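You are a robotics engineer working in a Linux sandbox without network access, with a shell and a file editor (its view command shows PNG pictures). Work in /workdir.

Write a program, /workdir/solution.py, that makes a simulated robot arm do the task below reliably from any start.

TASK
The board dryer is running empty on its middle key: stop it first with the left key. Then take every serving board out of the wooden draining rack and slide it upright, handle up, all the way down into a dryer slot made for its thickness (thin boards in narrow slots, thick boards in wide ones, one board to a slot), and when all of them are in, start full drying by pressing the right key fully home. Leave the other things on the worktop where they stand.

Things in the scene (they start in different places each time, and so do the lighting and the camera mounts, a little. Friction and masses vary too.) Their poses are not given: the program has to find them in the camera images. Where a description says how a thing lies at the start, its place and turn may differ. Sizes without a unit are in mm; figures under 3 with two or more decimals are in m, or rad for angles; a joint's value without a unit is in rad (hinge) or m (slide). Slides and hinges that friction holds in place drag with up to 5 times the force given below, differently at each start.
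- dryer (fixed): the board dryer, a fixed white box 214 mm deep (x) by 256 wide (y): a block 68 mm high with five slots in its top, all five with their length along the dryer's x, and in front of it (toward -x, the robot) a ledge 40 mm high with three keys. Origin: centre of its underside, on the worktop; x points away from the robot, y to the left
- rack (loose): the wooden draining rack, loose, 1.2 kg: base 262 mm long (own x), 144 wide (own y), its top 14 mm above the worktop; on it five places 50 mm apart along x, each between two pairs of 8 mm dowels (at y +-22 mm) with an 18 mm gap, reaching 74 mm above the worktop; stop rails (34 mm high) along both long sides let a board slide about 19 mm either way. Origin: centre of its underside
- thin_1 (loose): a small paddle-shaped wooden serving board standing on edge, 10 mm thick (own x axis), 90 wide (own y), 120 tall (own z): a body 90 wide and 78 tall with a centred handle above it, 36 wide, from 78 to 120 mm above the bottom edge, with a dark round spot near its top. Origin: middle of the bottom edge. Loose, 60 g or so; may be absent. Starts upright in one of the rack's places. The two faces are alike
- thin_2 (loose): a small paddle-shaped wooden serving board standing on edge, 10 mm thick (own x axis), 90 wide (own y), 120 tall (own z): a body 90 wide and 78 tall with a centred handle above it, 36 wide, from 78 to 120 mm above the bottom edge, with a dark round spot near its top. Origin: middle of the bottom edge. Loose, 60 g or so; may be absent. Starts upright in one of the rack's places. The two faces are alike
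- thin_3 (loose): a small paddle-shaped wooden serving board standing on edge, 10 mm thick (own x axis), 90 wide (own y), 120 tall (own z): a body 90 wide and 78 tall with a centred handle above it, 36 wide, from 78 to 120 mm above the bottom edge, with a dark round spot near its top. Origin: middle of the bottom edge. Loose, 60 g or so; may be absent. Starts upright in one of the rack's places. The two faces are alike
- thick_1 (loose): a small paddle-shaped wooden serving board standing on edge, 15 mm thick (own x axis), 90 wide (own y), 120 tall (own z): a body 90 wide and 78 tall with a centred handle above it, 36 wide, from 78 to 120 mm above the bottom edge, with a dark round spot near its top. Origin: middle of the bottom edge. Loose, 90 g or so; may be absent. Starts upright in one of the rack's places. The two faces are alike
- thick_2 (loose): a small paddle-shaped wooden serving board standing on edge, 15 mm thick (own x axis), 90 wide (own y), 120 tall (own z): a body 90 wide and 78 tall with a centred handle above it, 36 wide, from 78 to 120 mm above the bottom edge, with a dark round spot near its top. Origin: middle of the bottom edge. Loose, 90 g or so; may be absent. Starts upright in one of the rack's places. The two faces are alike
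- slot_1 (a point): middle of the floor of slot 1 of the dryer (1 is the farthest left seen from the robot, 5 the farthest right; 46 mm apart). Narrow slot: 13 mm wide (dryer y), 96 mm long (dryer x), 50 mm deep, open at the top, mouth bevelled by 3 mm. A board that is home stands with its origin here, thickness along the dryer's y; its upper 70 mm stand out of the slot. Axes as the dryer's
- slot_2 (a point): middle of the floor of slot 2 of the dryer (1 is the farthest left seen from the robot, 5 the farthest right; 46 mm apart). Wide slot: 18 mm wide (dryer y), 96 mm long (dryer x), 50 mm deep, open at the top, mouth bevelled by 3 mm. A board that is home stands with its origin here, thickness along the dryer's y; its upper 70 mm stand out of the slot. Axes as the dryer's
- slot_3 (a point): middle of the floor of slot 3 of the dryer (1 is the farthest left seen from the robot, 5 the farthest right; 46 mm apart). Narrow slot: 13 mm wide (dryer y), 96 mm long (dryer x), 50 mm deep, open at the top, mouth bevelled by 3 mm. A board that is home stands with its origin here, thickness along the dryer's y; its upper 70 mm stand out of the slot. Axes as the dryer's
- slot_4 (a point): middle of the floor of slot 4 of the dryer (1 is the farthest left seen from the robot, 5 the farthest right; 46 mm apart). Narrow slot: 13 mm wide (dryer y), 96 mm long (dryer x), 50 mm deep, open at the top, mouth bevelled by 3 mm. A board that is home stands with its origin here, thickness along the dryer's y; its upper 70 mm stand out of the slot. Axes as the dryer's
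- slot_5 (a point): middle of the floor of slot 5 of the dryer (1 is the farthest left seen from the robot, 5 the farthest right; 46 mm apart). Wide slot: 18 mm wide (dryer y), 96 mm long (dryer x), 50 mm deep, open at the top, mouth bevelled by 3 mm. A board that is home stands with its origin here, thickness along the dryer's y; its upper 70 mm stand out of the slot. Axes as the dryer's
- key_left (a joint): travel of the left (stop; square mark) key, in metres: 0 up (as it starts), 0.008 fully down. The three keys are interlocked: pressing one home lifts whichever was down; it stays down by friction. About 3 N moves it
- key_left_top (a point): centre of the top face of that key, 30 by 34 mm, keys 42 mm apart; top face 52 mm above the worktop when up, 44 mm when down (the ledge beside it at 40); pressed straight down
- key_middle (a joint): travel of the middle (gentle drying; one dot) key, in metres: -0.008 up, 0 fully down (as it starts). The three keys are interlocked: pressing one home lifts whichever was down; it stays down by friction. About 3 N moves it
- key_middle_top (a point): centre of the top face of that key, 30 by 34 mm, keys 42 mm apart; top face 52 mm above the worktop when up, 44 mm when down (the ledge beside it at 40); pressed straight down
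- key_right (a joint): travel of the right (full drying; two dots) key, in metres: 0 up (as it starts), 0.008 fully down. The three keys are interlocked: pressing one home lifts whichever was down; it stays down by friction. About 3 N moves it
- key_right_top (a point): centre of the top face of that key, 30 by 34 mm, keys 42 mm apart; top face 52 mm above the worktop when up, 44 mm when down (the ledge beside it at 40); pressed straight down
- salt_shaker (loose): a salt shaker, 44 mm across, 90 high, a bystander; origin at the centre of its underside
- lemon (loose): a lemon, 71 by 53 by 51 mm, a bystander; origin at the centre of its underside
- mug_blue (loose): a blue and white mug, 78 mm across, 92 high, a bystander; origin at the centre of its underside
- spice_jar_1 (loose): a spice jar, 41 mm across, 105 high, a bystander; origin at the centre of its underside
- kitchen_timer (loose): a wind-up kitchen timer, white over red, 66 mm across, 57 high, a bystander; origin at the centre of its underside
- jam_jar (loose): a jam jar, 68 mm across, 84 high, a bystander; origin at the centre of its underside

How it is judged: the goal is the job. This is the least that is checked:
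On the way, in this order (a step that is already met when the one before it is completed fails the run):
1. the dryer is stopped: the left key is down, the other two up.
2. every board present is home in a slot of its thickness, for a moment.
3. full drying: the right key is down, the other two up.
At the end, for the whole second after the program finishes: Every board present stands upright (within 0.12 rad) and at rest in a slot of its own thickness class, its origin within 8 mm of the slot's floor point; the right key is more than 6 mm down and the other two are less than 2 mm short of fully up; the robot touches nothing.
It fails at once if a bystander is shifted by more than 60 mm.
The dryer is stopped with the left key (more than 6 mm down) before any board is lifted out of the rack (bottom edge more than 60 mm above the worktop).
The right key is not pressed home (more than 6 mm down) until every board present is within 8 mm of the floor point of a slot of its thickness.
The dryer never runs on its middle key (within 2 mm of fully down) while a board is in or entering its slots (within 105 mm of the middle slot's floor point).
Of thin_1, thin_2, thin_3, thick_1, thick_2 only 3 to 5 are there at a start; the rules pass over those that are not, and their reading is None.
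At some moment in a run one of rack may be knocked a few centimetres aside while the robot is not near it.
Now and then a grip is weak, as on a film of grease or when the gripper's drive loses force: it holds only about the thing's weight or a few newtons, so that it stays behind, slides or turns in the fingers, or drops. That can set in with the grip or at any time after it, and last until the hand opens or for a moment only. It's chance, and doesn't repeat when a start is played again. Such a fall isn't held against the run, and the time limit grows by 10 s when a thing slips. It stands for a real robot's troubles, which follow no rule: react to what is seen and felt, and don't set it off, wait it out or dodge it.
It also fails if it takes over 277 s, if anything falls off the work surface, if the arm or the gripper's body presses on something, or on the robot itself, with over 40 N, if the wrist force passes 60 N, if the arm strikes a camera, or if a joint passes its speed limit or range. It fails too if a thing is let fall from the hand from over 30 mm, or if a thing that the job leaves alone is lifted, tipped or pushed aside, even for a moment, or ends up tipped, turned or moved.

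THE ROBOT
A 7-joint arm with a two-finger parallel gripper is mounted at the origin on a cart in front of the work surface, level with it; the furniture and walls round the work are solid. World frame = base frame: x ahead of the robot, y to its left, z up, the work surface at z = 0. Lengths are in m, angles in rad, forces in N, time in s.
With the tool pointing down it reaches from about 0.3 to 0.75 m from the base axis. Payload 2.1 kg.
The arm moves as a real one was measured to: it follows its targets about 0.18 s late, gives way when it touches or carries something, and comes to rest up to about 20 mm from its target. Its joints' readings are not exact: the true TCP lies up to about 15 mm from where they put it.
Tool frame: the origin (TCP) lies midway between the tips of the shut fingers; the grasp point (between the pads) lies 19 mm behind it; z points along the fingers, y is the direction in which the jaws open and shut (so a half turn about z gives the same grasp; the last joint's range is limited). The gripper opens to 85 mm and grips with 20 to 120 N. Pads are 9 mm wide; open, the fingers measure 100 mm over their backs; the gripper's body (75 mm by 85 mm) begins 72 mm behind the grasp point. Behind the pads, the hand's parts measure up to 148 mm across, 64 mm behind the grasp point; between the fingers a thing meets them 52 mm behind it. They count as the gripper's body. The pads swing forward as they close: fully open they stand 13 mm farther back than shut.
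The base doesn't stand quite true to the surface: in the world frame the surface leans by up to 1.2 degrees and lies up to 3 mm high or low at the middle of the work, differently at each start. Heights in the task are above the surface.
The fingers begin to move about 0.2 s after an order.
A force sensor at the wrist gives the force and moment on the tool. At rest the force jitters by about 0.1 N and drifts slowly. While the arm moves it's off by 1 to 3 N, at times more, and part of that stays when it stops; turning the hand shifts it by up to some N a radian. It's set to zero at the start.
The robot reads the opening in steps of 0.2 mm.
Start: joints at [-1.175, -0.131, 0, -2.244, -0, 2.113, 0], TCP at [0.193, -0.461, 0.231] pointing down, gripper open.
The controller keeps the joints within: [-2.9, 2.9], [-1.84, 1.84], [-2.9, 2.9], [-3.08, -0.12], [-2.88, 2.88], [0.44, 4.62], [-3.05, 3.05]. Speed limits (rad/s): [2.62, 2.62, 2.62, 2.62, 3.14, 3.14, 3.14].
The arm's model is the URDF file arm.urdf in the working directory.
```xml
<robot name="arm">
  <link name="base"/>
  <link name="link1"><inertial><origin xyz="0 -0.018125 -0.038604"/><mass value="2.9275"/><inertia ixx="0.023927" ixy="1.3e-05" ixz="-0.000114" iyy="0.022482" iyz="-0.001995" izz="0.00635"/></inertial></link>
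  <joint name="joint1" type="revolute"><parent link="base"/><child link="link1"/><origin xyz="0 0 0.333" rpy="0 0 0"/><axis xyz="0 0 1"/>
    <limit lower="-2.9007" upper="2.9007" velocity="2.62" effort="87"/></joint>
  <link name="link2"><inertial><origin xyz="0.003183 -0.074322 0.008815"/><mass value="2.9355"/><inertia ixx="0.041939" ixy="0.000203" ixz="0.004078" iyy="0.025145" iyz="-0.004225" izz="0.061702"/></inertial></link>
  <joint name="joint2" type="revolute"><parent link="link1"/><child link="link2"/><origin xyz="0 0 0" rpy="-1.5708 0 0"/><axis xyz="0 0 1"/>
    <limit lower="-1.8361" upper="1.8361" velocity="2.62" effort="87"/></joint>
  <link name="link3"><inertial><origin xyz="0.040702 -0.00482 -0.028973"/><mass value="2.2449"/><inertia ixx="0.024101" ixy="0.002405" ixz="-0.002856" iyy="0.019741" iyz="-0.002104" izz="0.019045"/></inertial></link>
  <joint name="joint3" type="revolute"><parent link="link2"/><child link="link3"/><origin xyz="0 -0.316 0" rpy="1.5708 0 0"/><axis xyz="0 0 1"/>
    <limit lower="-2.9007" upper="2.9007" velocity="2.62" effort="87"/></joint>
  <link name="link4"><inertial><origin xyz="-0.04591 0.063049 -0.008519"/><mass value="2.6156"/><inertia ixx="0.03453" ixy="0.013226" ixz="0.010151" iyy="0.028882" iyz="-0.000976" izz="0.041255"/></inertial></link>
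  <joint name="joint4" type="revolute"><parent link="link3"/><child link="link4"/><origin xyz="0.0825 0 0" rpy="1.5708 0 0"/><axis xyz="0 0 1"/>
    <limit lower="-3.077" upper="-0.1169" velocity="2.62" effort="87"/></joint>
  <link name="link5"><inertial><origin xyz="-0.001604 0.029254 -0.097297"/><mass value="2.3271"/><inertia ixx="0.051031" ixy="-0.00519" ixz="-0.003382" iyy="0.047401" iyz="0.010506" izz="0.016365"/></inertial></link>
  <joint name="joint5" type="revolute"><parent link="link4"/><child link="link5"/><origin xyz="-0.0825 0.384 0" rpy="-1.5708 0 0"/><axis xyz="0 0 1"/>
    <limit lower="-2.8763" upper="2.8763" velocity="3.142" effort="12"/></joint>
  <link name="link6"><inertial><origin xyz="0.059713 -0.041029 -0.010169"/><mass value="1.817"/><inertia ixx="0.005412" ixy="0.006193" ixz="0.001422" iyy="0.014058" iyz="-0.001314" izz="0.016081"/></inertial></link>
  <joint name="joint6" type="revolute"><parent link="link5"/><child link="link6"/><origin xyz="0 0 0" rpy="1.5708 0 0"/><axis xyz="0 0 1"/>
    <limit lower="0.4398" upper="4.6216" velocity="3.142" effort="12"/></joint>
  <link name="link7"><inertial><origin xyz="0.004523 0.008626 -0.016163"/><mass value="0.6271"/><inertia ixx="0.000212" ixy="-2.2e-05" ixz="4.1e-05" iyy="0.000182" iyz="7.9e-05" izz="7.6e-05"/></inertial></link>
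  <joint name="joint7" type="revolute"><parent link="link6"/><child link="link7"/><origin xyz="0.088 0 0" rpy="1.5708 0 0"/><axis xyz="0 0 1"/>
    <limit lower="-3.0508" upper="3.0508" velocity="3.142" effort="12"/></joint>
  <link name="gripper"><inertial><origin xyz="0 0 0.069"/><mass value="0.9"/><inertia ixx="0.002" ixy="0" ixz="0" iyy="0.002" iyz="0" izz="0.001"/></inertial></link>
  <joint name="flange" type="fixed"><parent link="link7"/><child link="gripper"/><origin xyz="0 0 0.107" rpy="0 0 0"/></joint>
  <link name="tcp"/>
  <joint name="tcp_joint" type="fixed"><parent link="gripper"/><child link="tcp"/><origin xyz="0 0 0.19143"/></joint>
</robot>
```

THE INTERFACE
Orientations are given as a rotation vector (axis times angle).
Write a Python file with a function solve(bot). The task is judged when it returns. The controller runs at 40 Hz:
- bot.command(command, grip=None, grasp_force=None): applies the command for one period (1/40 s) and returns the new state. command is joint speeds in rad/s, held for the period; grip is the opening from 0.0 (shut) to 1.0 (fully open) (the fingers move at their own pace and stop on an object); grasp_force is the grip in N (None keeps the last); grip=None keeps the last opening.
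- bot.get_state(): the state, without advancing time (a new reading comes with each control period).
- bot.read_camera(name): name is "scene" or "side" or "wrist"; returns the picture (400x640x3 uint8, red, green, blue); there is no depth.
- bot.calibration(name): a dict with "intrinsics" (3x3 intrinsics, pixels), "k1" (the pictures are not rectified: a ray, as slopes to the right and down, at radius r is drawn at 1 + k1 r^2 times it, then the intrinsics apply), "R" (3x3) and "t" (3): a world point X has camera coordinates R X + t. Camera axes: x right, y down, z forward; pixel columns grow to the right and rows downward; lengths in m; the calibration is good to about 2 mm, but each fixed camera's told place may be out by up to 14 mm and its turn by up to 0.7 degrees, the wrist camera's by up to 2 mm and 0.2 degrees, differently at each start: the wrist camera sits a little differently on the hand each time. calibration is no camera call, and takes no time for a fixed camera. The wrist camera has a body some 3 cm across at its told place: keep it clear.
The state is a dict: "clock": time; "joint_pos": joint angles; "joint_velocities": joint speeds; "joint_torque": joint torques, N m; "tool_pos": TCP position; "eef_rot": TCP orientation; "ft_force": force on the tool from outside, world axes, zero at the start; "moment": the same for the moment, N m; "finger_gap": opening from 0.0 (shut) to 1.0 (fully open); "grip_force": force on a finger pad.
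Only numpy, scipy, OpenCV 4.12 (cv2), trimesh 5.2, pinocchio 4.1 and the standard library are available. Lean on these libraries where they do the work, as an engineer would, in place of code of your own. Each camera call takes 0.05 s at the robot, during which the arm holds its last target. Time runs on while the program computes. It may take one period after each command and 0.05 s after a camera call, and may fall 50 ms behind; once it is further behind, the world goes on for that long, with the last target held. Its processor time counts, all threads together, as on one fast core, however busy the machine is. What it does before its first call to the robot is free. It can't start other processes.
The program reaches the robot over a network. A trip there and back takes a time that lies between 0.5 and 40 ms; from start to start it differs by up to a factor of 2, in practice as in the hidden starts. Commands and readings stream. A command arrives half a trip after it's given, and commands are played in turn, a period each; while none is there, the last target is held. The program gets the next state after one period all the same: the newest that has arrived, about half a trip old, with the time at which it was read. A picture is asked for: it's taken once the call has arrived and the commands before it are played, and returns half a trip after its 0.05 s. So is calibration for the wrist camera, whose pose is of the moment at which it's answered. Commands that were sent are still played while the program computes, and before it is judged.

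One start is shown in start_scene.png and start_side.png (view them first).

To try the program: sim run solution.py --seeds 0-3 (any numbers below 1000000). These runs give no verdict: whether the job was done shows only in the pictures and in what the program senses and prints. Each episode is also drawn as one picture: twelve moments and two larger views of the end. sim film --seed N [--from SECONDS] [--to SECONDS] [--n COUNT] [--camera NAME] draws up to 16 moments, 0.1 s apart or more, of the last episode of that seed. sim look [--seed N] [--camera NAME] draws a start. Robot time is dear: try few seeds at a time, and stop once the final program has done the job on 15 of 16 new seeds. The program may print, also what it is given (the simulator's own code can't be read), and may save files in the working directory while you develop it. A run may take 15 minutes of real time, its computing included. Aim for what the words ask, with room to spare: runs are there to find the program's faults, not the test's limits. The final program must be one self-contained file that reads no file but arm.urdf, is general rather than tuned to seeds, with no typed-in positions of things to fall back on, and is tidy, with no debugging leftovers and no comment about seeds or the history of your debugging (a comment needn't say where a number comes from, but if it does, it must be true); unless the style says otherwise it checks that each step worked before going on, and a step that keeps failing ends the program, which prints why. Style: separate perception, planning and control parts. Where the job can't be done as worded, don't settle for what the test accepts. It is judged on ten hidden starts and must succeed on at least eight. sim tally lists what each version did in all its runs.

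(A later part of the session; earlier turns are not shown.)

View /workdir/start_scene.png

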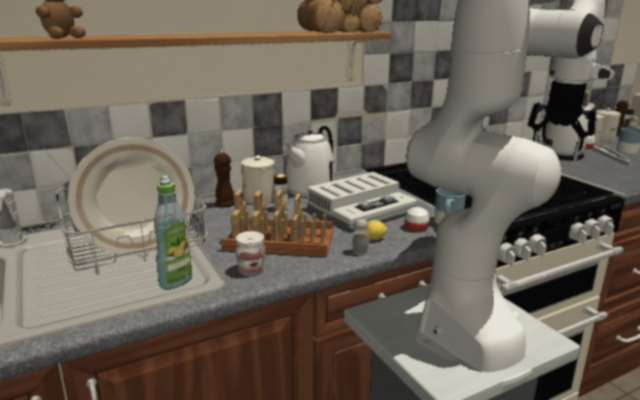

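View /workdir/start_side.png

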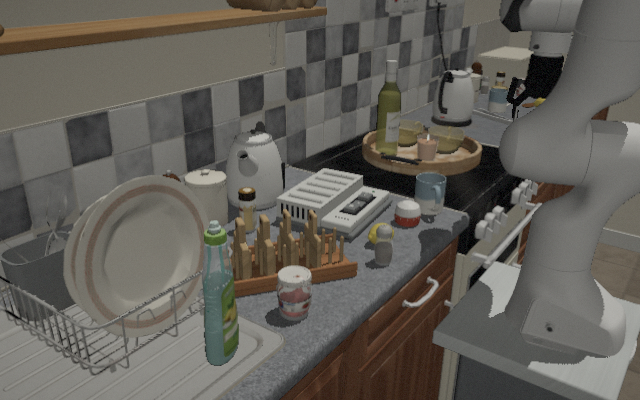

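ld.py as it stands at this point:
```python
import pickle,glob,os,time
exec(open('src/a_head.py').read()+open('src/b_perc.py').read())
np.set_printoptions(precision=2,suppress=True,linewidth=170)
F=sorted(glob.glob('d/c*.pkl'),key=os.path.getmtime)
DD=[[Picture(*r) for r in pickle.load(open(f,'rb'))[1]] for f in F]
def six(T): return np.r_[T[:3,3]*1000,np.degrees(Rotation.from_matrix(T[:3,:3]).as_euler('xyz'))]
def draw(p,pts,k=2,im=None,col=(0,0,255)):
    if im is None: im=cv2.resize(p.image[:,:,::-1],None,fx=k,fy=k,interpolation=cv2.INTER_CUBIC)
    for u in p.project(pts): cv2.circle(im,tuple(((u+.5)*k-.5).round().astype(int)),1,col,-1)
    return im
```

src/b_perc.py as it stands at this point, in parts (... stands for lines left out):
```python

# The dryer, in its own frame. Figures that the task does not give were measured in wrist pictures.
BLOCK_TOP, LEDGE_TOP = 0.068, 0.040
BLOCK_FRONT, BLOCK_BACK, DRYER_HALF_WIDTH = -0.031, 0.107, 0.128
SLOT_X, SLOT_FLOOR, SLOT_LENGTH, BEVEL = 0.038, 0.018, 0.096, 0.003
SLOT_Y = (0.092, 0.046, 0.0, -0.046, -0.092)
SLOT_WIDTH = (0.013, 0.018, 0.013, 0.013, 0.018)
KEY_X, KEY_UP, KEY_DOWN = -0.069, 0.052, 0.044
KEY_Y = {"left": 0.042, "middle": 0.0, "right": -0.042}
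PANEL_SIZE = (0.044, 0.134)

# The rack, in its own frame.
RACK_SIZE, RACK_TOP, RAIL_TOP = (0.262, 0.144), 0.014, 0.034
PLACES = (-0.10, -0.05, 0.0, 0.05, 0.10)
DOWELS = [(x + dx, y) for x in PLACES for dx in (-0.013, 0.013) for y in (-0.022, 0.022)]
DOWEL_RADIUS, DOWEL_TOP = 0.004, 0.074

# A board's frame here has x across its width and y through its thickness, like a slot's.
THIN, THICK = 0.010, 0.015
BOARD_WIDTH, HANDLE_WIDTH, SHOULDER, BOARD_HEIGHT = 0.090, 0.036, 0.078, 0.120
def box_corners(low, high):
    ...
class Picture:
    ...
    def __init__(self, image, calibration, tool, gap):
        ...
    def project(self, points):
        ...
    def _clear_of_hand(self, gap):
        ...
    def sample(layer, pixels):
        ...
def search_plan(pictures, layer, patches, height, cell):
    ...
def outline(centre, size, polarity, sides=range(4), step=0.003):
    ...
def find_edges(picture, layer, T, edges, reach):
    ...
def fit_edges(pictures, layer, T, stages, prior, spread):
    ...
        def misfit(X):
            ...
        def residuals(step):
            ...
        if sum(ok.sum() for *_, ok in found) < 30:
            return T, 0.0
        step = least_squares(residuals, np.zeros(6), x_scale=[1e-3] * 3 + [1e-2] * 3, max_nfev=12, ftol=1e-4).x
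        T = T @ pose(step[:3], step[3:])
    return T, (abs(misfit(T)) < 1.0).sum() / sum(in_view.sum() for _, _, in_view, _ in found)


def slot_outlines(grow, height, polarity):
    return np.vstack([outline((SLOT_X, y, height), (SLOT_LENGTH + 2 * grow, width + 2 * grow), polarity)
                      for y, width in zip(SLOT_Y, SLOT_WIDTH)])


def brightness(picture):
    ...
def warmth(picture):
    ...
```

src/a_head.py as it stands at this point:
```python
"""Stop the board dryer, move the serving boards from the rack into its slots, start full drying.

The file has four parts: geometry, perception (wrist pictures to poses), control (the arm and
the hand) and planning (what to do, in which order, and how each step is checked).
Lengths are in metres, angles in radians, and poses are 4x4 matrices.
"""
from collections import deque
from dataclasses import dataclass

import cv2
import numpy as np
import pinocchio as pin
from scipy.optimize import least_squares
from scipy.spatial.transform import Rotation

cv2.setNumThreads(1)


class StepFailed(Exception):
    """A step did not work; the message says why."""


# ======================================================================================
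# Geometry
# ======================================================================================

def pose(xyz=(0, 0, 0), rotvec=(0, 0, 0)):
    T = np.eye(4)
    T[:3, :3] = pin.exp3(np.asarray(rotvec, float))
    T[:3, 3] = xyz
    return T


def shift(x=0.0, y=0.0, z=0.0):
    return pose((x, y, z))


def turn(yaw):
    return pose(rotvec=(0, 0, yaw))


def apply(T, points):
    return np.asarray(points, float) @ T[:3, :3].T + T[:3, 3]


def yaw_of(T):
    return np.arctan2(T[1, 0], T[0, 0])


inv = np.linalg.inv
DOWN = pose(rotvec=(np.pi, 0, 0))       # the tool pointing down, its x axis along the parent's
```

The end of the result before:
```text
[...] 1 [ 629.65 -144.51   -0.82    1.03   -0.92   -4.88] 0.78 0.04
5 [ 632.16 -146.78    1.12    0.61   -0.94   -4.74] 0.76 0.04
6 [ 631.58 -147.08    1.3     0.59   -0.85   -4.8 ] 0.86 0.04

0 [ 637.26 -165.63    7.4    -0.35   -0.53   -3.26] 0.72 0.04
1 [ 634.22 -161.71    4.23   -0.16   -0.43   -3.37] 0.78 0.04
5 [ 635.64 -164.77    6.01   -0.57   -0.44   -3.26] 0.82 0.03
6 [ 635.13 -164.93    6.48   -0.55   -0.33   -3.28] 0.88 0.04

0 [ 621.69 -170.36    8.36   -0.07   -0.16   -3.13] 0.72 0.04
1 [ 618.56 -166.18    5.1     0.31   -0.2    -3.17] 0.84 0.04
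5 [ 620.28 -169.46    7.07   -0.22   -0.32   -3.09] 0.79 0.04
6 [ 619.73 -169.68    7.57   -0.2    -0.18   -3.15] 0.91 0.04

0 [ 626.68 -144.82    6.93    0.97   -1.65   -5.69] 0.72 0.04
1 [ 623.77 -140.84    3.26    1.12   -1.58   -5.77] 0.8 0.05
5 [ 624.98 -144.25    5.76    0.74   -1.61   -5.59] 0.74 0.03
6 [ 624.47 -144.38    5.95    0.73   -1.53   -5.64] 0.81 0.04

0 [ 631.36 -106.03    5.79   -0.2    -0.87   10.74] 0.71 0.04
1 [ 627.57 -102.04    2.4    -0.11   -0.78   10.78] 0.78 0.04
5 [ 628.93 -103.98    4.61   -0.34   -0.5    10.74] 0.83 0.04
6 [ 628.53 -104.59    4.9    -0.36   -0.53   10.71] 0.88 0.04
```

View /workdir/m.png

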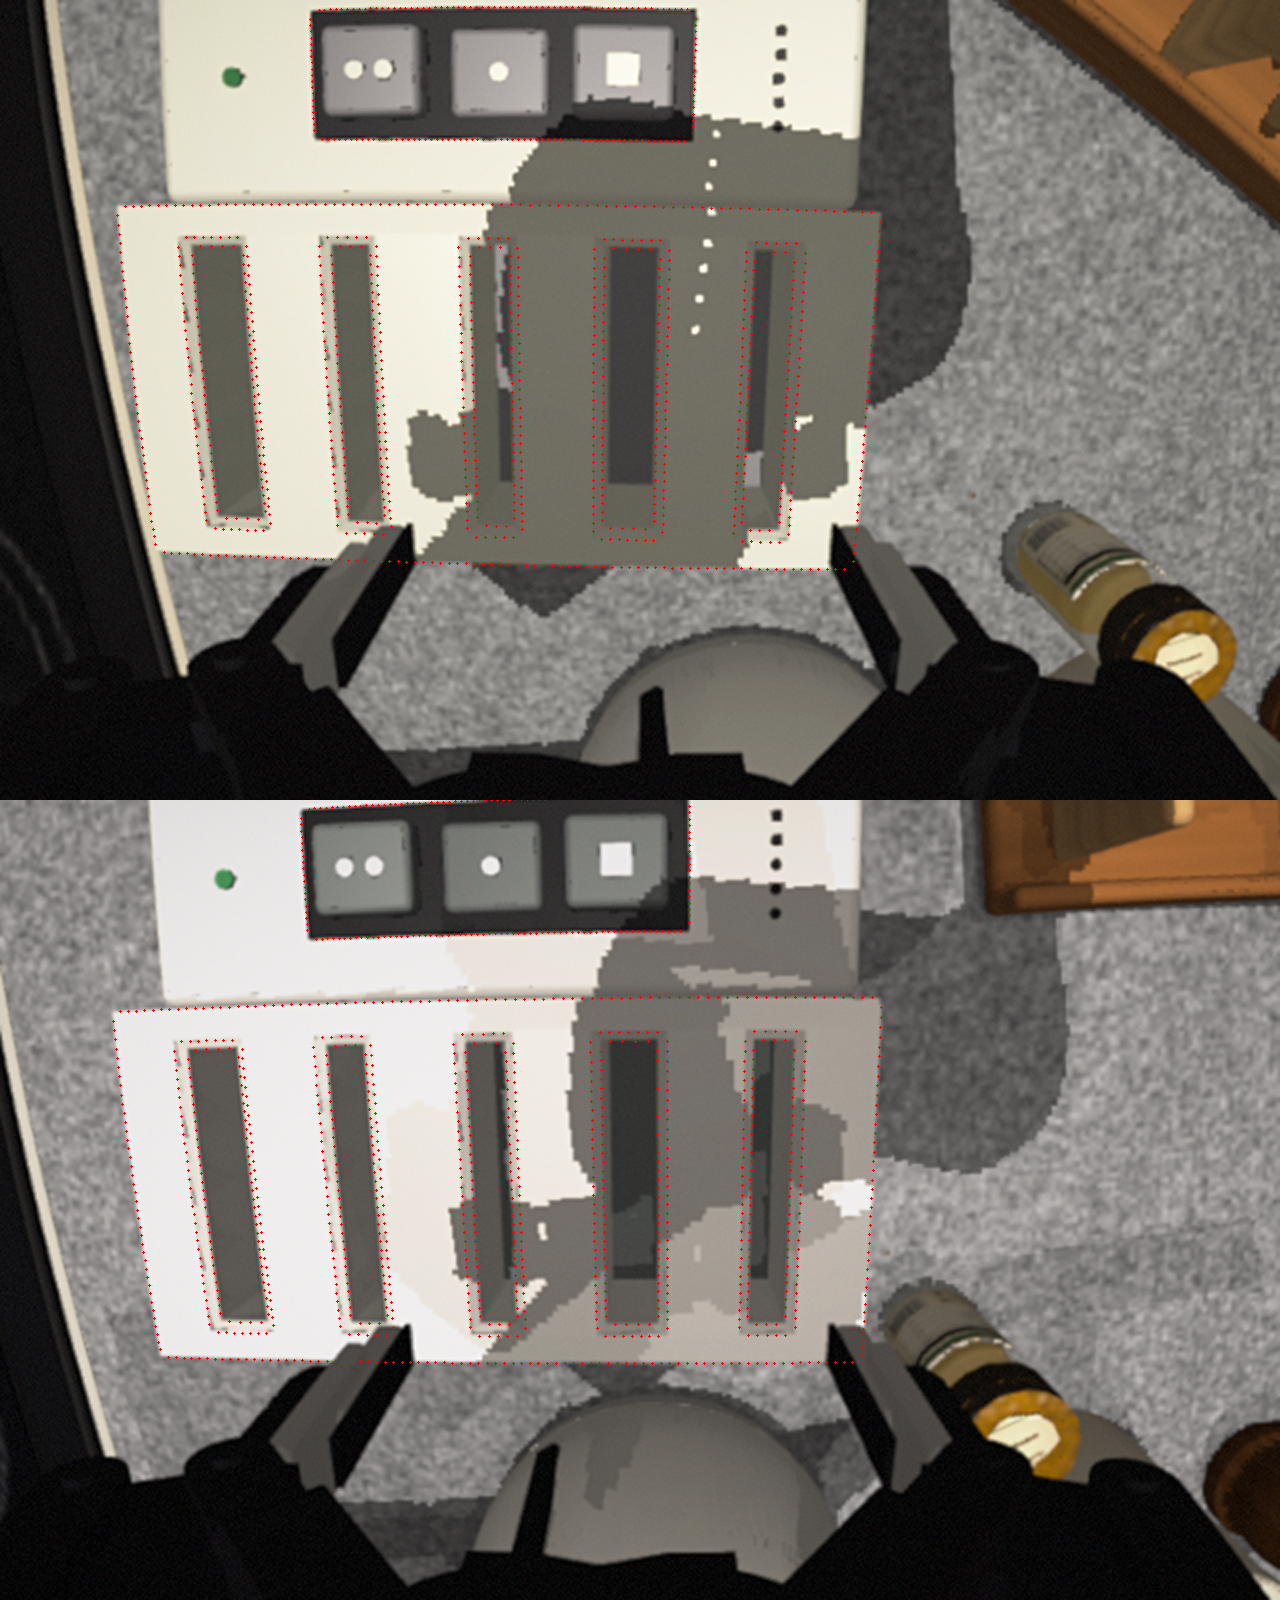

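```bash
cd /workdir; python - <<'E'
s=open('src/b_perc.py').read()
a=s.index('# The dryer, in');b=s.index('# The rack, in')
s=s[:a]+'''# The dryer, in a frame on the worktop under its middle slot. Figures that the task does not
# give (the block's top, the key panel, the keys' marks) were measured in wrist pictures.
BLOCK_SIZE, BLOCK_TOP = (0.123, 0.250), 0.068
SLOT_FLOOR, SLOT_LENGTH, BEVEL = 0.018, 0.096, 0.003
SLOT_Y = (0.092, 0.046, 0.0, -0.046, -0.092)
SLOT_WIDTH = (0.013, 0.018, 0.013, 0.013, 0.018)
PANEL_SIZE, PANEL_TOP = (0.044, 0.132), 0.0405
KEY_X, KEY_UP, KEY_DOWN = -0.1055, 0.052, 0.044
KEY_Y = {"left": 0.042, "middle": 0.0, "right": -0.042}
KEY_MARKS = {"left": [(0.0, 0.0055)], "middle": [(0.0, 0.003)], "right": [(-0.005, 0.003), (0.005, 0.003)]}

'''+s[b:]
s=s.replace("outline((SLOT_X, y, height)","outline((0, y, height)")
s=s.replace("def slot_outlines","def slot_outlines",1)
s+='''
PANEL_EDGES = outline((KEY_X, 0, PANEL_TOP), PANEL_SIZE, 1, step=0.002)
DRYER_EDGES = np.vstack([PANEL_EDGES, outline((0, 0, BLOCK_TOP), BLOCK_SIZE, 0),
                         slot_outlines(0, BLOCK_TOP - BEVEL, 1)])
DRYER_FINE_EDGES = np.vstack([DRYER_EDGES, slot_outlines(BEVEL, BLOCK_TOP, 0)])
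RACK_EDGES = np.vstack([outline((0, 0, RAIL_TOP - 0.004), RACK_SIZE, -1, sides=(2, 3)),
                        outline((0, 0, RACK_TOP - 0.001), (RACK_SIZE[0], 0.11), -1, sides=(0, 1), step=0.0015)])


def find_dryer(pictures):
    """The dryer's pose from scratch, or None."""
    pattern = [(0.068, 0.2, 0, 1.0), (*PANEL_SIZE, 0, 0.0)] + [(0.028, 0.031, y, 0.5) for y in KEY_Y.values()]
    _, panel = search_plan(pictures, lambda p: np.log(p.brightness), pattern, PANEL_TOP, 0.003)
    level = np.eye(4)
    T, _ = fit_edges(pictures, brightness, panel @ shift(-KEY_X), [(DRYER_EDGES, 12), (DRYER_EDGES, 8)],
                     level, (0.005, 0.01))
    return refine_dryer(pictures, T, (0.01, 0.03))


def refine_dryer(pictures, T, spread=(0.002, 0.004)):
    """The dryer's pose near T, or None."""
    stages = [(DRYER_EDGES, 7), (DRYER_EDGES, 4), (DRYER_EDGES, 2), (DRYER_FINE_EDGES, 2)]
    T, share = fit_edges(pictures, brightness, T, stages, T, spread)
    print('dryer share',round(share,2)) #DBG
    return T if share > 0.35 else None


def key_heights(picture, dryer):
    """Each key's height above the worktop, from where its white mark shows in a slanting view."""
    angles = np.linspace(0, 2 * np.pi, 16, endpoint=False)
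    ring = np.c_[np.cos(angles), np.sin(angles), 0 * angles]
    heights = np.arange(KEY_DOWN - 0.004, KEY_UP + 0.004, 0.00025)
    result = {}
    for key, marks in KEY_MARKS.items():
        shape = ring / abs(ring).max(1, keepdims=True) if key == "left" else ring

        def level(margin):
            points = np.vstack([(KEY_X, KEY_Y[key] + y, 0) + shape * (size + margin) for y, size in marks])
            pixels = picture.project(apply(dryer, points + heights[:, None, None] * (0, 0, 1)))
            return np.log(picture.sample(picture.brightness, pixels) + 1)

        result[key] = heights[np.argmax(np.minimum(level(-0.0008) - level(0.0008), 0.4).mean(1))]
    return result


def find_rack(pictures, worktop):
    """The rack's pose from scratch, or None. `worktop` is any frame that lies on the worktop."""
    pattern = [(RACK_SIZE[0] + 0.04, RACK_SIZE[1] + 0.04, 0, 0.0), (*RACK_SIZE, 0, 1.0)]
    _, flat = search_plan(pictures, lambda p: (p.warmth > 0.4).astype(np.float32), pattern,
                          worktop[2, 3] + 0.022, 0.004)
    local = inv(worktop) @ flat
    T = worktop @ shift(*local[:2, 3]) @ turn(yaw_of(local))
    T, share = fit_edges(pictures, warmth, T, [(RACK_EDGES, reach) for reach in (14, 8, 4, 2)], T, (0.005, 0.005))
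    print('rack share',round(share,2)) #DBG
    return T if share > 0.45 else None


@dataclass
class Board:
    pose: np.ndarray
    thickness: float
    match: float = 0.0      # 1 if its whole outline is filled with light wood, -1 if none of it

    def parts(self):
        """Corners of the body and the handle, drawn in a little for their rounded edges."""
        t = self.thickness / 2 - 0.0003
        body, handle = BOARD_WIDTH / 2 - 0.0007, HANDLE_WIDTH / 2 - 0.0007
        return apply(self.pose, [box_corners((-body, -t, 0.001), (body, t, SHOULDER - 0.0007)),
                                 box_corners((-handle, -t, SHOULDER - 0.002), (handle, t, BOARD_HEIGHT - 0.0007))])


class WoodMap:
    """Where a picture shows light wood (+1), something else (-1) or nothing usable (0)."""

    ZOOM = 2

    def __init__(self, picture):
        self.picture = picture
        w = cv2.resize(picture.warmth, None, fx=self.ZOOM, fy=self.ZOOM)
        light = np.clip(np.minimum(w - 0.27, 0.87 - w) / 0.08, -1, 1)
        light = cv2.morphologyEx(light, cv2.MORPH_OPEN, np.ones((5, 5), np.uint8))
        self.values = light * cv2.resize(picture.clear, light.shape[::-1])

    def hulls(self, parts):
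        pixels = (self.picture.project(parts) + 0.5) * self.ZOOM - 0.5
        return [cv2.convexHull(np.round(p * 16).astype(np.int32)) for p in pixels]

    def without(self, parts):
        """The values, with those behind the given convex parts set aside."""
        values = self.values.copy()
        for hull in self.hulls(parts):
            cv2.fillConvexPoly(values, hull, 0, shift=4)
        return values

    def cover(self, values, parts):
        """The sum of the values within the parts' outline, and the sum of their sizes."""
        hulls = self.hulls(parts)
        corners = np.vstack(hulls)[:, 0] // 16
        low, high = np.maximum(corners.min(0), 0), np.minimum(corners.max(0) + 2, values.shape[::-1])
        if np.any(high <= low):
            return 0.0, 0.0
        window = values[low[1]:high[1], low[0]:high[0]]
        mask = np.zeros(window.shape, np.uint8)
        for hull in hulls:
            cv2.fillConvexPoly(mask, (hull - low * 16).astype(np.int32), 1, shift=4)
        inside = window[mask > 0]
        return float(inside.sum()), float(abs(inside).sum())


def fit_board(maps, start, thicknesses, spread, hidden=(), pivot=0.0):
    """Moves a board until its outline covers the light wood in the pictures.

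    `spread` holds how far it may well be from `start` along and about its x, y and z axes (zero
    to hold one fixed); it turns about a point `pivot` above its bottom edge. What lies behind
    the `hidden` parts does not count.
    """
    spread = np.asarray(spread, float)
    free = np.flatnonzero(spread)
    values = [m.without(np.array(hidden)) if len(hidden) else m.values for m in maps]

    def board_at(x, thickness):
        offset = x * spread
        return Board(start @ shift(z=pivot) @ pose(offset[:3], offset[3:]) @ shift(z=-pivot), thickness)

    def cover(x, thickness):
        parts = board_at(x, thickness).parts()
        return np.sum([m.cover(v, parts) for m, v in zip(maps, values)], axis=0)

    fits = []
    for thickness in thicknesses:
        def cost(y):
            x = np.zeros(6)
            x[free] = y
            return 30 * y @ y - cover(x, thickness)[0]

        y = np.zeros(len(free))
        for size in (0.8, 0.3):
            simplex = np.vstack([y, y + size * np.eye(len(free))])
            fit = minimize(cost, y, method="Nelder-Mead",
                           options={"initial_simplex": simplex, "xatol": 0.03, "fatol": 10, "maxfev": 120})
            y = fit.x
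        fits.append((fit.fun, thickness, y))
    _, thickness, y = min(fits, key=lambda fit: fit[0])
    x = np.zeros(6)
    x[free] = y
    board = board_at(x, thickness)
    total, size = cover(x, thickness)
    board.match = total / max(size, 500.0)
    return board


def place_pose(rack, place):
    """A board standing in the middle of a place, its x axis pointing away from the robot."""
    return rack @ shift(PLACES[place], 0, RACK_TOP) @ turn(-np.copysign(np.pi / 2, yaw_of(rack)))


def dowel_parts(rack):
    r = DOWEL_RADIUS
    return [apply(rack, box_corners((x - r, y - r, RACK_TOP), (x + r, y + r, DOWEL_TOP))) for x, y in DOWELS]


def standing_boards(maps, homes, spread, fixtures=()):
    """The boards that stand in a row of homes, given as {key: (pose, possible thicknesses)}."""
    rough = {}
    for key, (home, thicknesses) in homes.items():
        board = fit_board(maps, home, thicknesses[:1], np.r_[spread[0], np.zeros(5)], fixtures)
        print('rough',key,round(board.match,2),end='; ') #DBG
        if board.match > 0.3:
            rough[key] = board
    boards = {}
    for key, board in rough.items():
        others = [part for k, other in {**rough, **boards}.items() if k != key for part in other.parts()]
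        board = fit_board(maps, board.pose, homes[key][1], spread, [*fixtures, *others], pivot=0.05)
        if board.match > 0.6:
            boards[key] = board
    return boards


def boards_in_rack(pictures, rack):
    homes = {place: (place_pose(rack, place), (THIN, THICK)) for place in range(len(PLACES))}
    spread = (0.012, 0.003, 0.002, 0.04, 0.0, 0.05)
    return standing_boards([WoodMap(p) for p in pictures], homes, spread, dowel_parts(rack))

'''
open('src/b_perc.py','w').write(s)
s=open('src/a_head.py').read().replace("import least_squares","import least_squares, minimize")
open('src/a_head.py','w').write(s)
E
cat >> ld.py <<'E'
def wire(p,boards,im=None,k=2):
    if im is None: im=cv2.resize(p.image[:,:,::-1],None,fx=k,fy=k,interpolation=cv2.INTER_CUBIC)
    for b in boards:
        for part in b.parts():
            u=((p.project(part)+.5)*k-.5).round().astype(int)
            for i in range(8):
                for j in (1,2,4):
                    if not i&j: cv2.line(im,tuple(u[i]),tuple(u[i|j]),(255,0,0),1)
    return im
E
cat > t1.py <<'E'
exec(open('ld.py').read())
o=[]
for P in DD:
    D=find_dryer(P[:1]);D=refine_dryer([P[6]],D,(.01,.03))
    for j in (0,1,6): print({k:round(float(v)*1e3,1) for k,v in key_heights(P[j],refine_dryer([P[j]],D)).items()})
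    for js in ([1],[2],[3],[4],[2,3]):
        t=time.time();ps=[P[j] for j in js];R=find_rack(ps,D);print(js,six(R),round(time.time()-t,2))
        if js!=[1]:
            B=boards_in_rack(ps,R);print(round(time.time()-t,2))
            for k,b in B.items(): print('     ',k,b.thickness,round(b.match,2),six(inv(place_pose(R,k))@b.pose@shift(z=.1)),(b.pose@shift(z=.1))[:3,3]*1e3)
    o.append(wire(P[2],B.values(),draw(P[2],apply(R,RACK_EDGES[:,:3])))[20:480,100:900])
cv2.imwrite('m.png',np.vstack([np.hstack(o[i:i+2]) for i in (0,2,4)]))
E
python t1.py > o.txt; head -120 o.txt; grep left o.txt
```

View /workdir/m.png

```text
dryer share 0.71
dryer share 0.85
dryer share 0.71
{'left': 55.5, 'middle': 46.8, 'right': 54.8}
dryer share 0.81
{'left': 52.8, 'middle': 44.5, 'right': 52.5}
dryer share 0.85
{'left': 51.5, 'middle': 42.7, 'right': 52.0}
rack share 0.78
[1] [544.42 179.99   6.09   0.49  -1.25   2.29] 0.1
rack share 0.77
[2] [541.95 176.3    5.65   0.4   -1.47   2.39] 0.1
rough 0 0.87; rough 1 0.93; rough 2 -1.0; rough 3 1.0; rough 4 0.91; 0.44
      0 0.01 0.92 [ 11.55   2.01 100.62  -1.28   0.     0.28] [441.67 159.75 117.65]
      1 0.01 0.96 [  0.18   2.07 100.04  -1.6    0.     0.02] [491.21 173.2  118.43]
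      3 0.015 0.98 [  4.94   1.13 100.13  -0.32   0.     0.17] [590.34 172.57 121.02]
      4 0.01 0.96 [ 4.53  0.8  99.43  0.07 -0.    0.12] [639.96 175.05 121.59]
rack share 0.65
[3] [543.57 175.96   6.95   0.46  -1.3    2.28] 0.1
rough 0 0.87; rough 1 0.81; rough 2 -1.0; rough 3 0.99; rough 4 0.85; 0.5
      0 0.01 0.96 [ 11.91  -0.51 100.53  -0.85  -0.    -0.14] [441.08 159.04 119.07]
      1 0.01 0.96 [  0.87  -1.2  100.55  -0.22  -0.    -0.28] [489.9  172.03 120.3 ]
      3 0.015 0.97 [  4.93  -1.66 100.23   0.69  -0.     0.17] [589.5  171.95 122.2 ]
      4 0.01 0.94 [  4.37  -1.92 100.15   1.04  -0.     0.09] [639.16 174.48 123.25]
rack share 0.6
[4] [540.46 176.71   7.26   0.31  -1.29   2.3 ] 0.11
rough 0 0.8; rough 1 0.85; rough 2 -0.99; rough 3 0.99; rough 4 0.9; 0.5
      0 0.01 0.92 [ 13.25   2.53 100.2   -1.27   0.01   0.7 ] [441.09 158.84 119.17]
      1 0.01 0.95 [ 1.96  1.42 98.27 -0.93 -0.   -0.59] [489.51 172.09 118.4 ]
      3 0.015 0.94 [ 5.36  0.6  99.27  0.23 -0.    0.42] [588.71 172.67 121.61]
      4 0.01 0.95 [ 5.98  0.22 99.42  0.95 -0.    0.19] [638.3  174.03 122.87]
rack share 0.68
[2, 3] [542.13 176.03   5.38   0.14  -1.42   2.32] 0.13
rough 0 0.88; rough 1 0.93; rough 2 -1.0; rough 3 1.0; rough 4 0.92; 0.78
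      0 0.01 0.94 [ 11.98   1.35 100.43  -1.24   0.     0.17] [441.24 159.68 117.3 ]
      1 0.01 0.94 [  0.75   0.58 100.38  -0.56  -0.    -0.1 ] [489.97 172.9  118.49]
      3 0.015 0.96 [ 5.29  0.59 99.75  0.17 -0.    0.03] [590.06 172.4  120.33]
      4 0.01 0.94 [ 4.81  0.5  99.83  0.25  0.   -0.06] [639.89 174.9  121.65]
dryer share 0.66
dryer share 0.63
dryer share 0.66
{'left': 53.3, 'middle': 47.0, 'right': 54.8}
dryer share 0.92
{'left': 53.0, 'middle': 44.2, 'right': 52.3}
dryer share 0.63
{'left': 51.5, 'middle': 44.8, 'right': 53.0}
rack share 0.79
[1] [496.16 159.5   -1.58  -1.71  -1.3   51.37] 0.1
rack share 0.78
[2] [494.14 158.27   0.73  -1.7   -1.44  51.3 ] 0.1
rough 0 1.0; rough 1 1.0; rough 2 0.99; rough 3 -0.97; rough 4 0.89; 0.43
      0 0.015 0.98 [  2.38   0.86 100.3   -0.23   0.     0.63] [429.59  79.32 112.52]
      1 0.015 0.99 [ 13.43   0.18 100.34   0.26  -0.     0.14] [469.03 110.89 114.13]
      2 0.01 0.99 [  5.19   0.08 100.16   0.63   0.    -0.56] [493.8  154.97 114.95]
      4 0.01 0.96 [ -9.67   1.09 101.04   0.18   0.    -2.56] [545.31 243.08 117.93]
rack share 0.66
[3] [496.3  158.31   1.72  -1.71  -1.37  51.33] 0.1
rough 0 1.0; rough 1 1.0; rough 2 0.89; rough 3 -1.0; rough 4 0.89; 0.45
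      0 0.015 0.98 [  3.19  -0.58 101.14   0.14   0.    -0.02] [431.57  77.81 114.48]
      1 0.015 0.98 [ 13.09  -2.65 101.62   1.81   0.    -0.02] [469.22 109.03 116.39]
      2 0.01 0.99 [  4.5   -1.52 100.9    0.1   -0.     0.09] [494.48 154.31 116.63]
      4 0.01 0.97 [-9.66 -0.66 99.76  1.19  0.03 -2.56] [546.49 241.88 117.48]
rack share 0.6
[4] [495.72 159.82   2.17  -1.41  -1.31  51.33] 0.1
rough 0 0.99; rough 1 0.99; rough 2 0.96; rough 3 -0.94; rough 4 0.82; 0.45
      0 0.015 0.94 [  1.83  -1.11 101.38  -0.19   0.     0.22] [430.12  79.46 115.22]
      1 0.015 0.98 [ 11.58  -2.56 100.71   0.56  -0.     0.43] [468.08 111.27 115.91]
      2 0.015 0.87 [  2.97  -1.26 100.68   1.32   0.    -0.1 ] [493.41 156.69 116.83]
      4 0.01 0.98 [-10.8   -2.61 100.91   1.35   0.03  -2.13] [544.29 242.29 118.98]
rack share 0.44
{'left': 55.5, 'middle': 46.8, 'right': 54.8}
{'left': 52.8, 'middle': 44.5, 'right': 52.5}
{'left': 51.5, 'middle': 42.7, 'right': 52.0}
{'left': 53.3, 'middle': 47.0, 'right': 54.8}
{'left': 53.0, 'middle': 44.2, 'right': 52.3}
{'left': 51.5, 'middle': 44.8, 'right': 53.0}
Traceback (most recent call last):
  File "/workdir/t1.py", line 7, in <module>
    t=time.time();ps=[P[j] for j in js];R=find_rack(ps,D);print(js,six(R),round(time.time()-t,2))
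                                                                   ~~~^^^
  File "<string>", line 6, in six
TypeError: 'NoneType' object is not subscriptable
```

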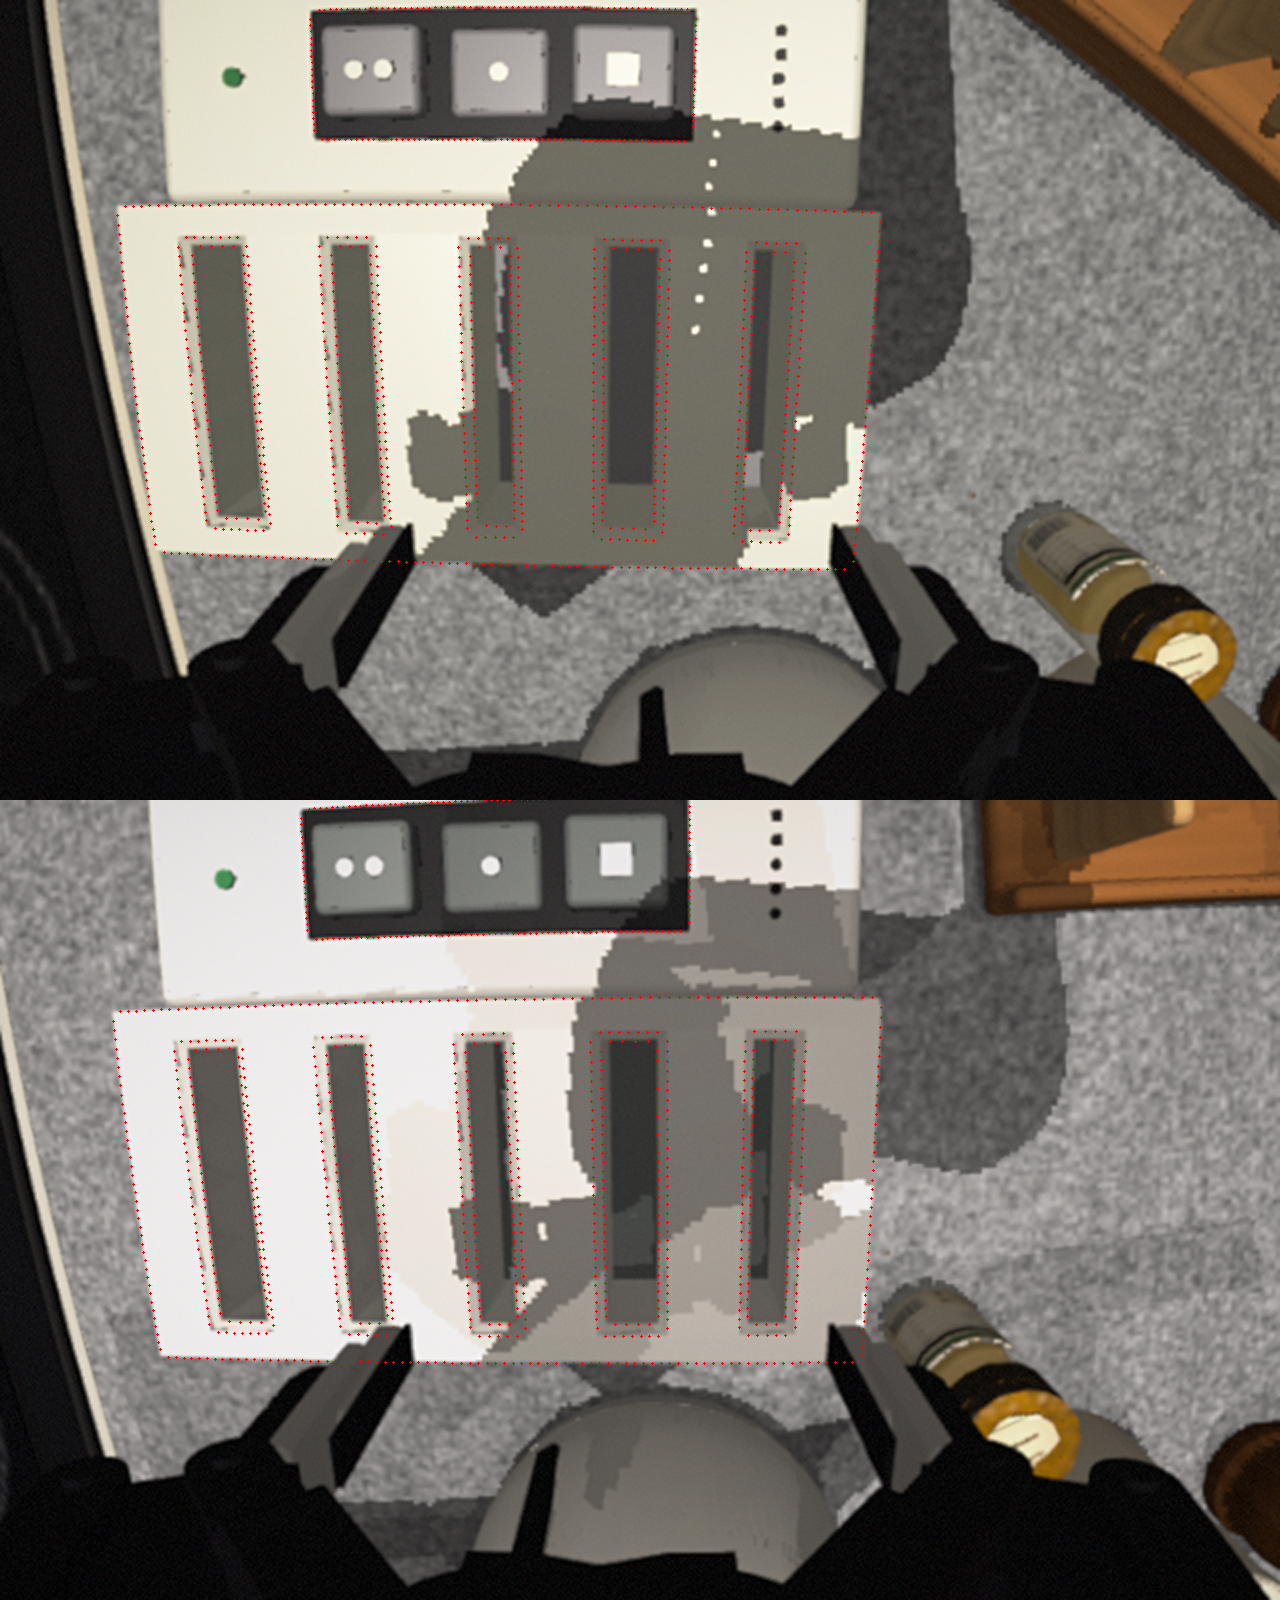

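```bash
cd /workdir; sed -i 's/share > 0.45/share > 0.2/' src/b_perc.py; cat > t2.py <<'E'
exec(open('ld.py').read())
import io,contextlib
o=[]
for P in DD:
  with contextlib.redirect_stdout(io.StringIO()):
    D=find_dryer(P[:1]);D=refine_dryer([P[6]],D,(.01,.03))
  for j in (2,3,4):
    p=P[j]
    with contextlib.redirect_stdout(io.StringIO()) as f: R=find_rack([p],D);B=boards_in_rack([p],R)
    R2=R@shift(z=-(inv(D)@R)[2,3]*0)
    n,pt,iv,ok=find_edges(p,warmth,R,RACK_EDGES,4);r=((pt-p.project(apply(R,RACK_EDGES[:,:3])))*n).sum(1)
    print(f.getvalue().split('\n')[0],np.array([np.median(r[ok&(RACK_EDGES[:,6:9]@d>.5)]) for d in [(1,0,0),(-1,0,0),(0,1,0),(0,-1,0)]]),six(inv(D)@R)[2:5],[(k,b.thickness,round(b.match,2),round(six(inv(place_pose(R,k))@b.pose@shift(z=.1))[1].item(),1)) for k,b in B.items()])
    if j==2:o.append(wire(p,B.values(),draw(p,apply(R,RACK_EDGES[:,:3])))[20:480,100:900])
cv2.imwrite('m.png',np.vstack([np.hstack(o[i:i+2]) for i in (0,2,4)]))
E
python t2.py
```

View /workdir/m.png

```text
rack share 0.77 [ 0.01 -2.05  0.03  0.08] [ 1.44 -0.1  -0.25] [(0, 0.01, np.float64(0.92), 2.0), (1, 0.01, np.float64(0.96), 2.1), (3, 0.015, np.float64(0.98), 1.1), (4, 0.01, np.float64(0.96), 0.8)]
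rack share 0.65 [-2.54  0.    0.    0.04] [ 2.7  -0.05 -0.09] [(0, 0.01, np.float64(0.96), -0.5), (1, 0.01, np.float64(0.96), -1.2), (3, 0.015, np.float64(0.97), -1.7), (4, 0.01, np.float64(0.94), -1.9)]
rack share 0.6 [-0.05 -3.4   0.04  0.1 ] [ 3.07 -0.19 -0.07] [(0, 0.01, np.float64(0.92), 2.5), (1, 0.01, np.float64(0.95), 1.4), (3, 0.015, np.float64(0.94), 0.6), (4, 0.01, np.float64(0.95), 0.2)]
rack share 0.78 [-0.   -1.94  0.04  0.04] [ 2.17  0.01 -0.36] [(0, 0.015, np.float64(0.98), 0.9), (1, 0.015, np.float64(0.99), 0.2), (2, 0.01, np.float64(0.99), 0.1), (4, 0.01, np.float64(0.96), 1.1)]
rack share 0.66 [-1.98  0.    0.04  0.04] [ 3.09  0.01 -0.29] [(0, 0.015, np.float64(0.98), -0.6), (1, 0.015, np.float64(0.98), -2.6), (2, 0.01, np.float64(0.99), -1.5), (4, 0.01, np.float64(0.97), -0.7)]
rack share 0.6 [ 0.26  0.5  -0.01 -0.16] [ 3.57  0.31 -0.24] [(0, 0.015, np.float64(0.94), -1.1), (1, 0.015, np.float64(0.98), -2.6), (2, 0.015, np.float64(0.87), -1.3), (4, 0.01, np.float64(0.98), -2.6)]
rack share 0.95 [-0.17 -0.38  0.18  0.32] [ 0.11 -0.14 -0.52] [(1, 0.015, np.float64(0.97), 0.3), (3, 0.01, np.float64(0.96), 0.8), (4, 0.01, np.float64(0.96), 0.7)]
rack share 0.84 [-0.4  -0.18  0.11  0.26] [ 1.19 -0.25  0.07] [(1, 0.015, np.float64(0.97), -1.3), (3, 0.01, np.float64(0.96), -0.7), (4, 0.01, np.float64(0.95), -0.3)]
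rack share 0.83 [-0.17 -0.28  0.11  0.61] [ 0.58 -0.51 -0.02] [(1, 0.015, np.float64(0.96), -0.7), (3, 0.01, np.float64(0.97), -0.5), (4, 0.01, np.float64(0.95), -0.5)]
rack share 0.78 [ 0.01 -2.09  0.02  0.03] [ 1.06 -0.01 -0.32] [(0, 0.01, np.float64(0.98), -0.9), (1, 0.015, np.float64(0.98), 1.4), (2, 0.01, np.float64(0.97), 0.5), (3, 0.01, np.float64(0.98), 0.3), (4, 0.01, np.float64(0.99), 0.5)]
rack share 0.67 [-1.93 -0.02  0.01 -0.01] [ 2.24 -0.01 -0.25] [(0, 0.015, np.float64(0.98), -1.0), (1, 0.015, np.float64(0.98), -1.5), (2, 0.01, np.float64(0.96), -1.5), (3, 0.01, np.float64(0.98), -1.5), (4, 0.01, np.float64(0.96), -1.8)]
rack share 0.61 [-0.14 -0.31  0.02  0.09] [ 1.21 -0.23 -0.33] [(0, 0.015, np.float64(0.93), -0.4), (1, 0.015, np.float64(0.98), -0.3), (2, 0.01, np.float64(0.98), -1.2), (3, 0.01, np.float64(0.98), -0.8), (4, 0.01, np.float64(0.95), -1.0)]
rack share 0.77 [-2.88 -0.01 -0.02  0.02] [2.11 0.04 0.32] [(0, 0.01, np.float64(0.93), 0.7), (1, 0.015, np.float64(0.97), 0.3), (2, 0.015, np.float64(0.96), 0.6), (3, 0.01, np.float64(0.97), 0.8), (4, 0.01, np.float64(0.91), 1.5)]
rack share 0.75 [-0.02 -2.37  0.01  0.01] [2.06 0.03 0.18] [(0, 0.01, np.float64(0.93), -6.0), (1, 0.015, np.float64(0.98), -3.2), (2, 0.015, np.float64(0.97), -3.5), (3, 0.01, np.float64(0.96), 2.8), (4, 0.01, np.float64(0.96), -4.7)]
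rack share 0.59 [ 0.15  0.18 -0.13 -0.04] [ 5.64 -0.32  0.31] [(0, 0.01, np.float64(0.92), -8.6), (1, 0.01, np.float64(0.98), -1.2), (2, 0.015, np.float64(0.93), -2.5), (3, 0.01, np.float64(0.92), -1.7), (4, 0.01, np.float64(0.93), -4.0)]
rack share 0.78 [-1.75 -0.    0.01 -0.02] [ 0.39 -0.    0.41] [(1, 0.01, np.float64(0.97), -0.5), (2, 0.015, np.float64(0.97), 0.1), (4, 0.01, np.float64(0.94), -0.3)]
rack share 0.78 [-1.1  -0.13  0.25  0.13] [0.11 0.08 0.15] [(1, 0.01, np.float64(0.94), -0.4), (2, 0.015, np.float64(0.97), -0.9), (4, 0.01, np.float64(0.93), -0.7)]
rack share 0.7 [ 0.02 -2.83  0.01  0.05] [ 1.81 -0.02 -0.39] [(0, 0.01, np.float64(0.9), -0.4), (2, 0.015, np.float64(0.97), 0.4), (3, 0.01, np.float64(0.96), -0.1)]
rack share 0.97 [-0.2  -0.38  0.29  0.49] [-1.74 -0.22 -0.7 ] [(1, 0.015, np.float64(0.98), 0.9), (2, 0.01, np.float64(0.96), 0.6), (3, 0.015, np.float64(0.97), 0.8), (4, 0.01, np.float64(0.95), 1.0)]
rack share 0.76 [-1.7  -0.04  0.02  0.02] [ 0.9  -0.08 -0.13] [(1, 0.015, np.float64(0.97), -1.4), (2, 0.01, np.float64(0.96), -1.5), (3, 0.015, np.float64(0.98), -1.5), (4, 0.01, np.float64(0.93), -1.3)]
rack share 0.77 [-0.41 -0.1   0.1   0.41] [-0.61 -0.34 -0.16] [(1, 0.015, np.float64(0.97), -1.3), (2, 0.01, np.float64(0.96), -1.3), (3, 0.015, np.float64(0.95), -1.0), (4, 0.01, np.float64(0.92), -0.9)]
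```

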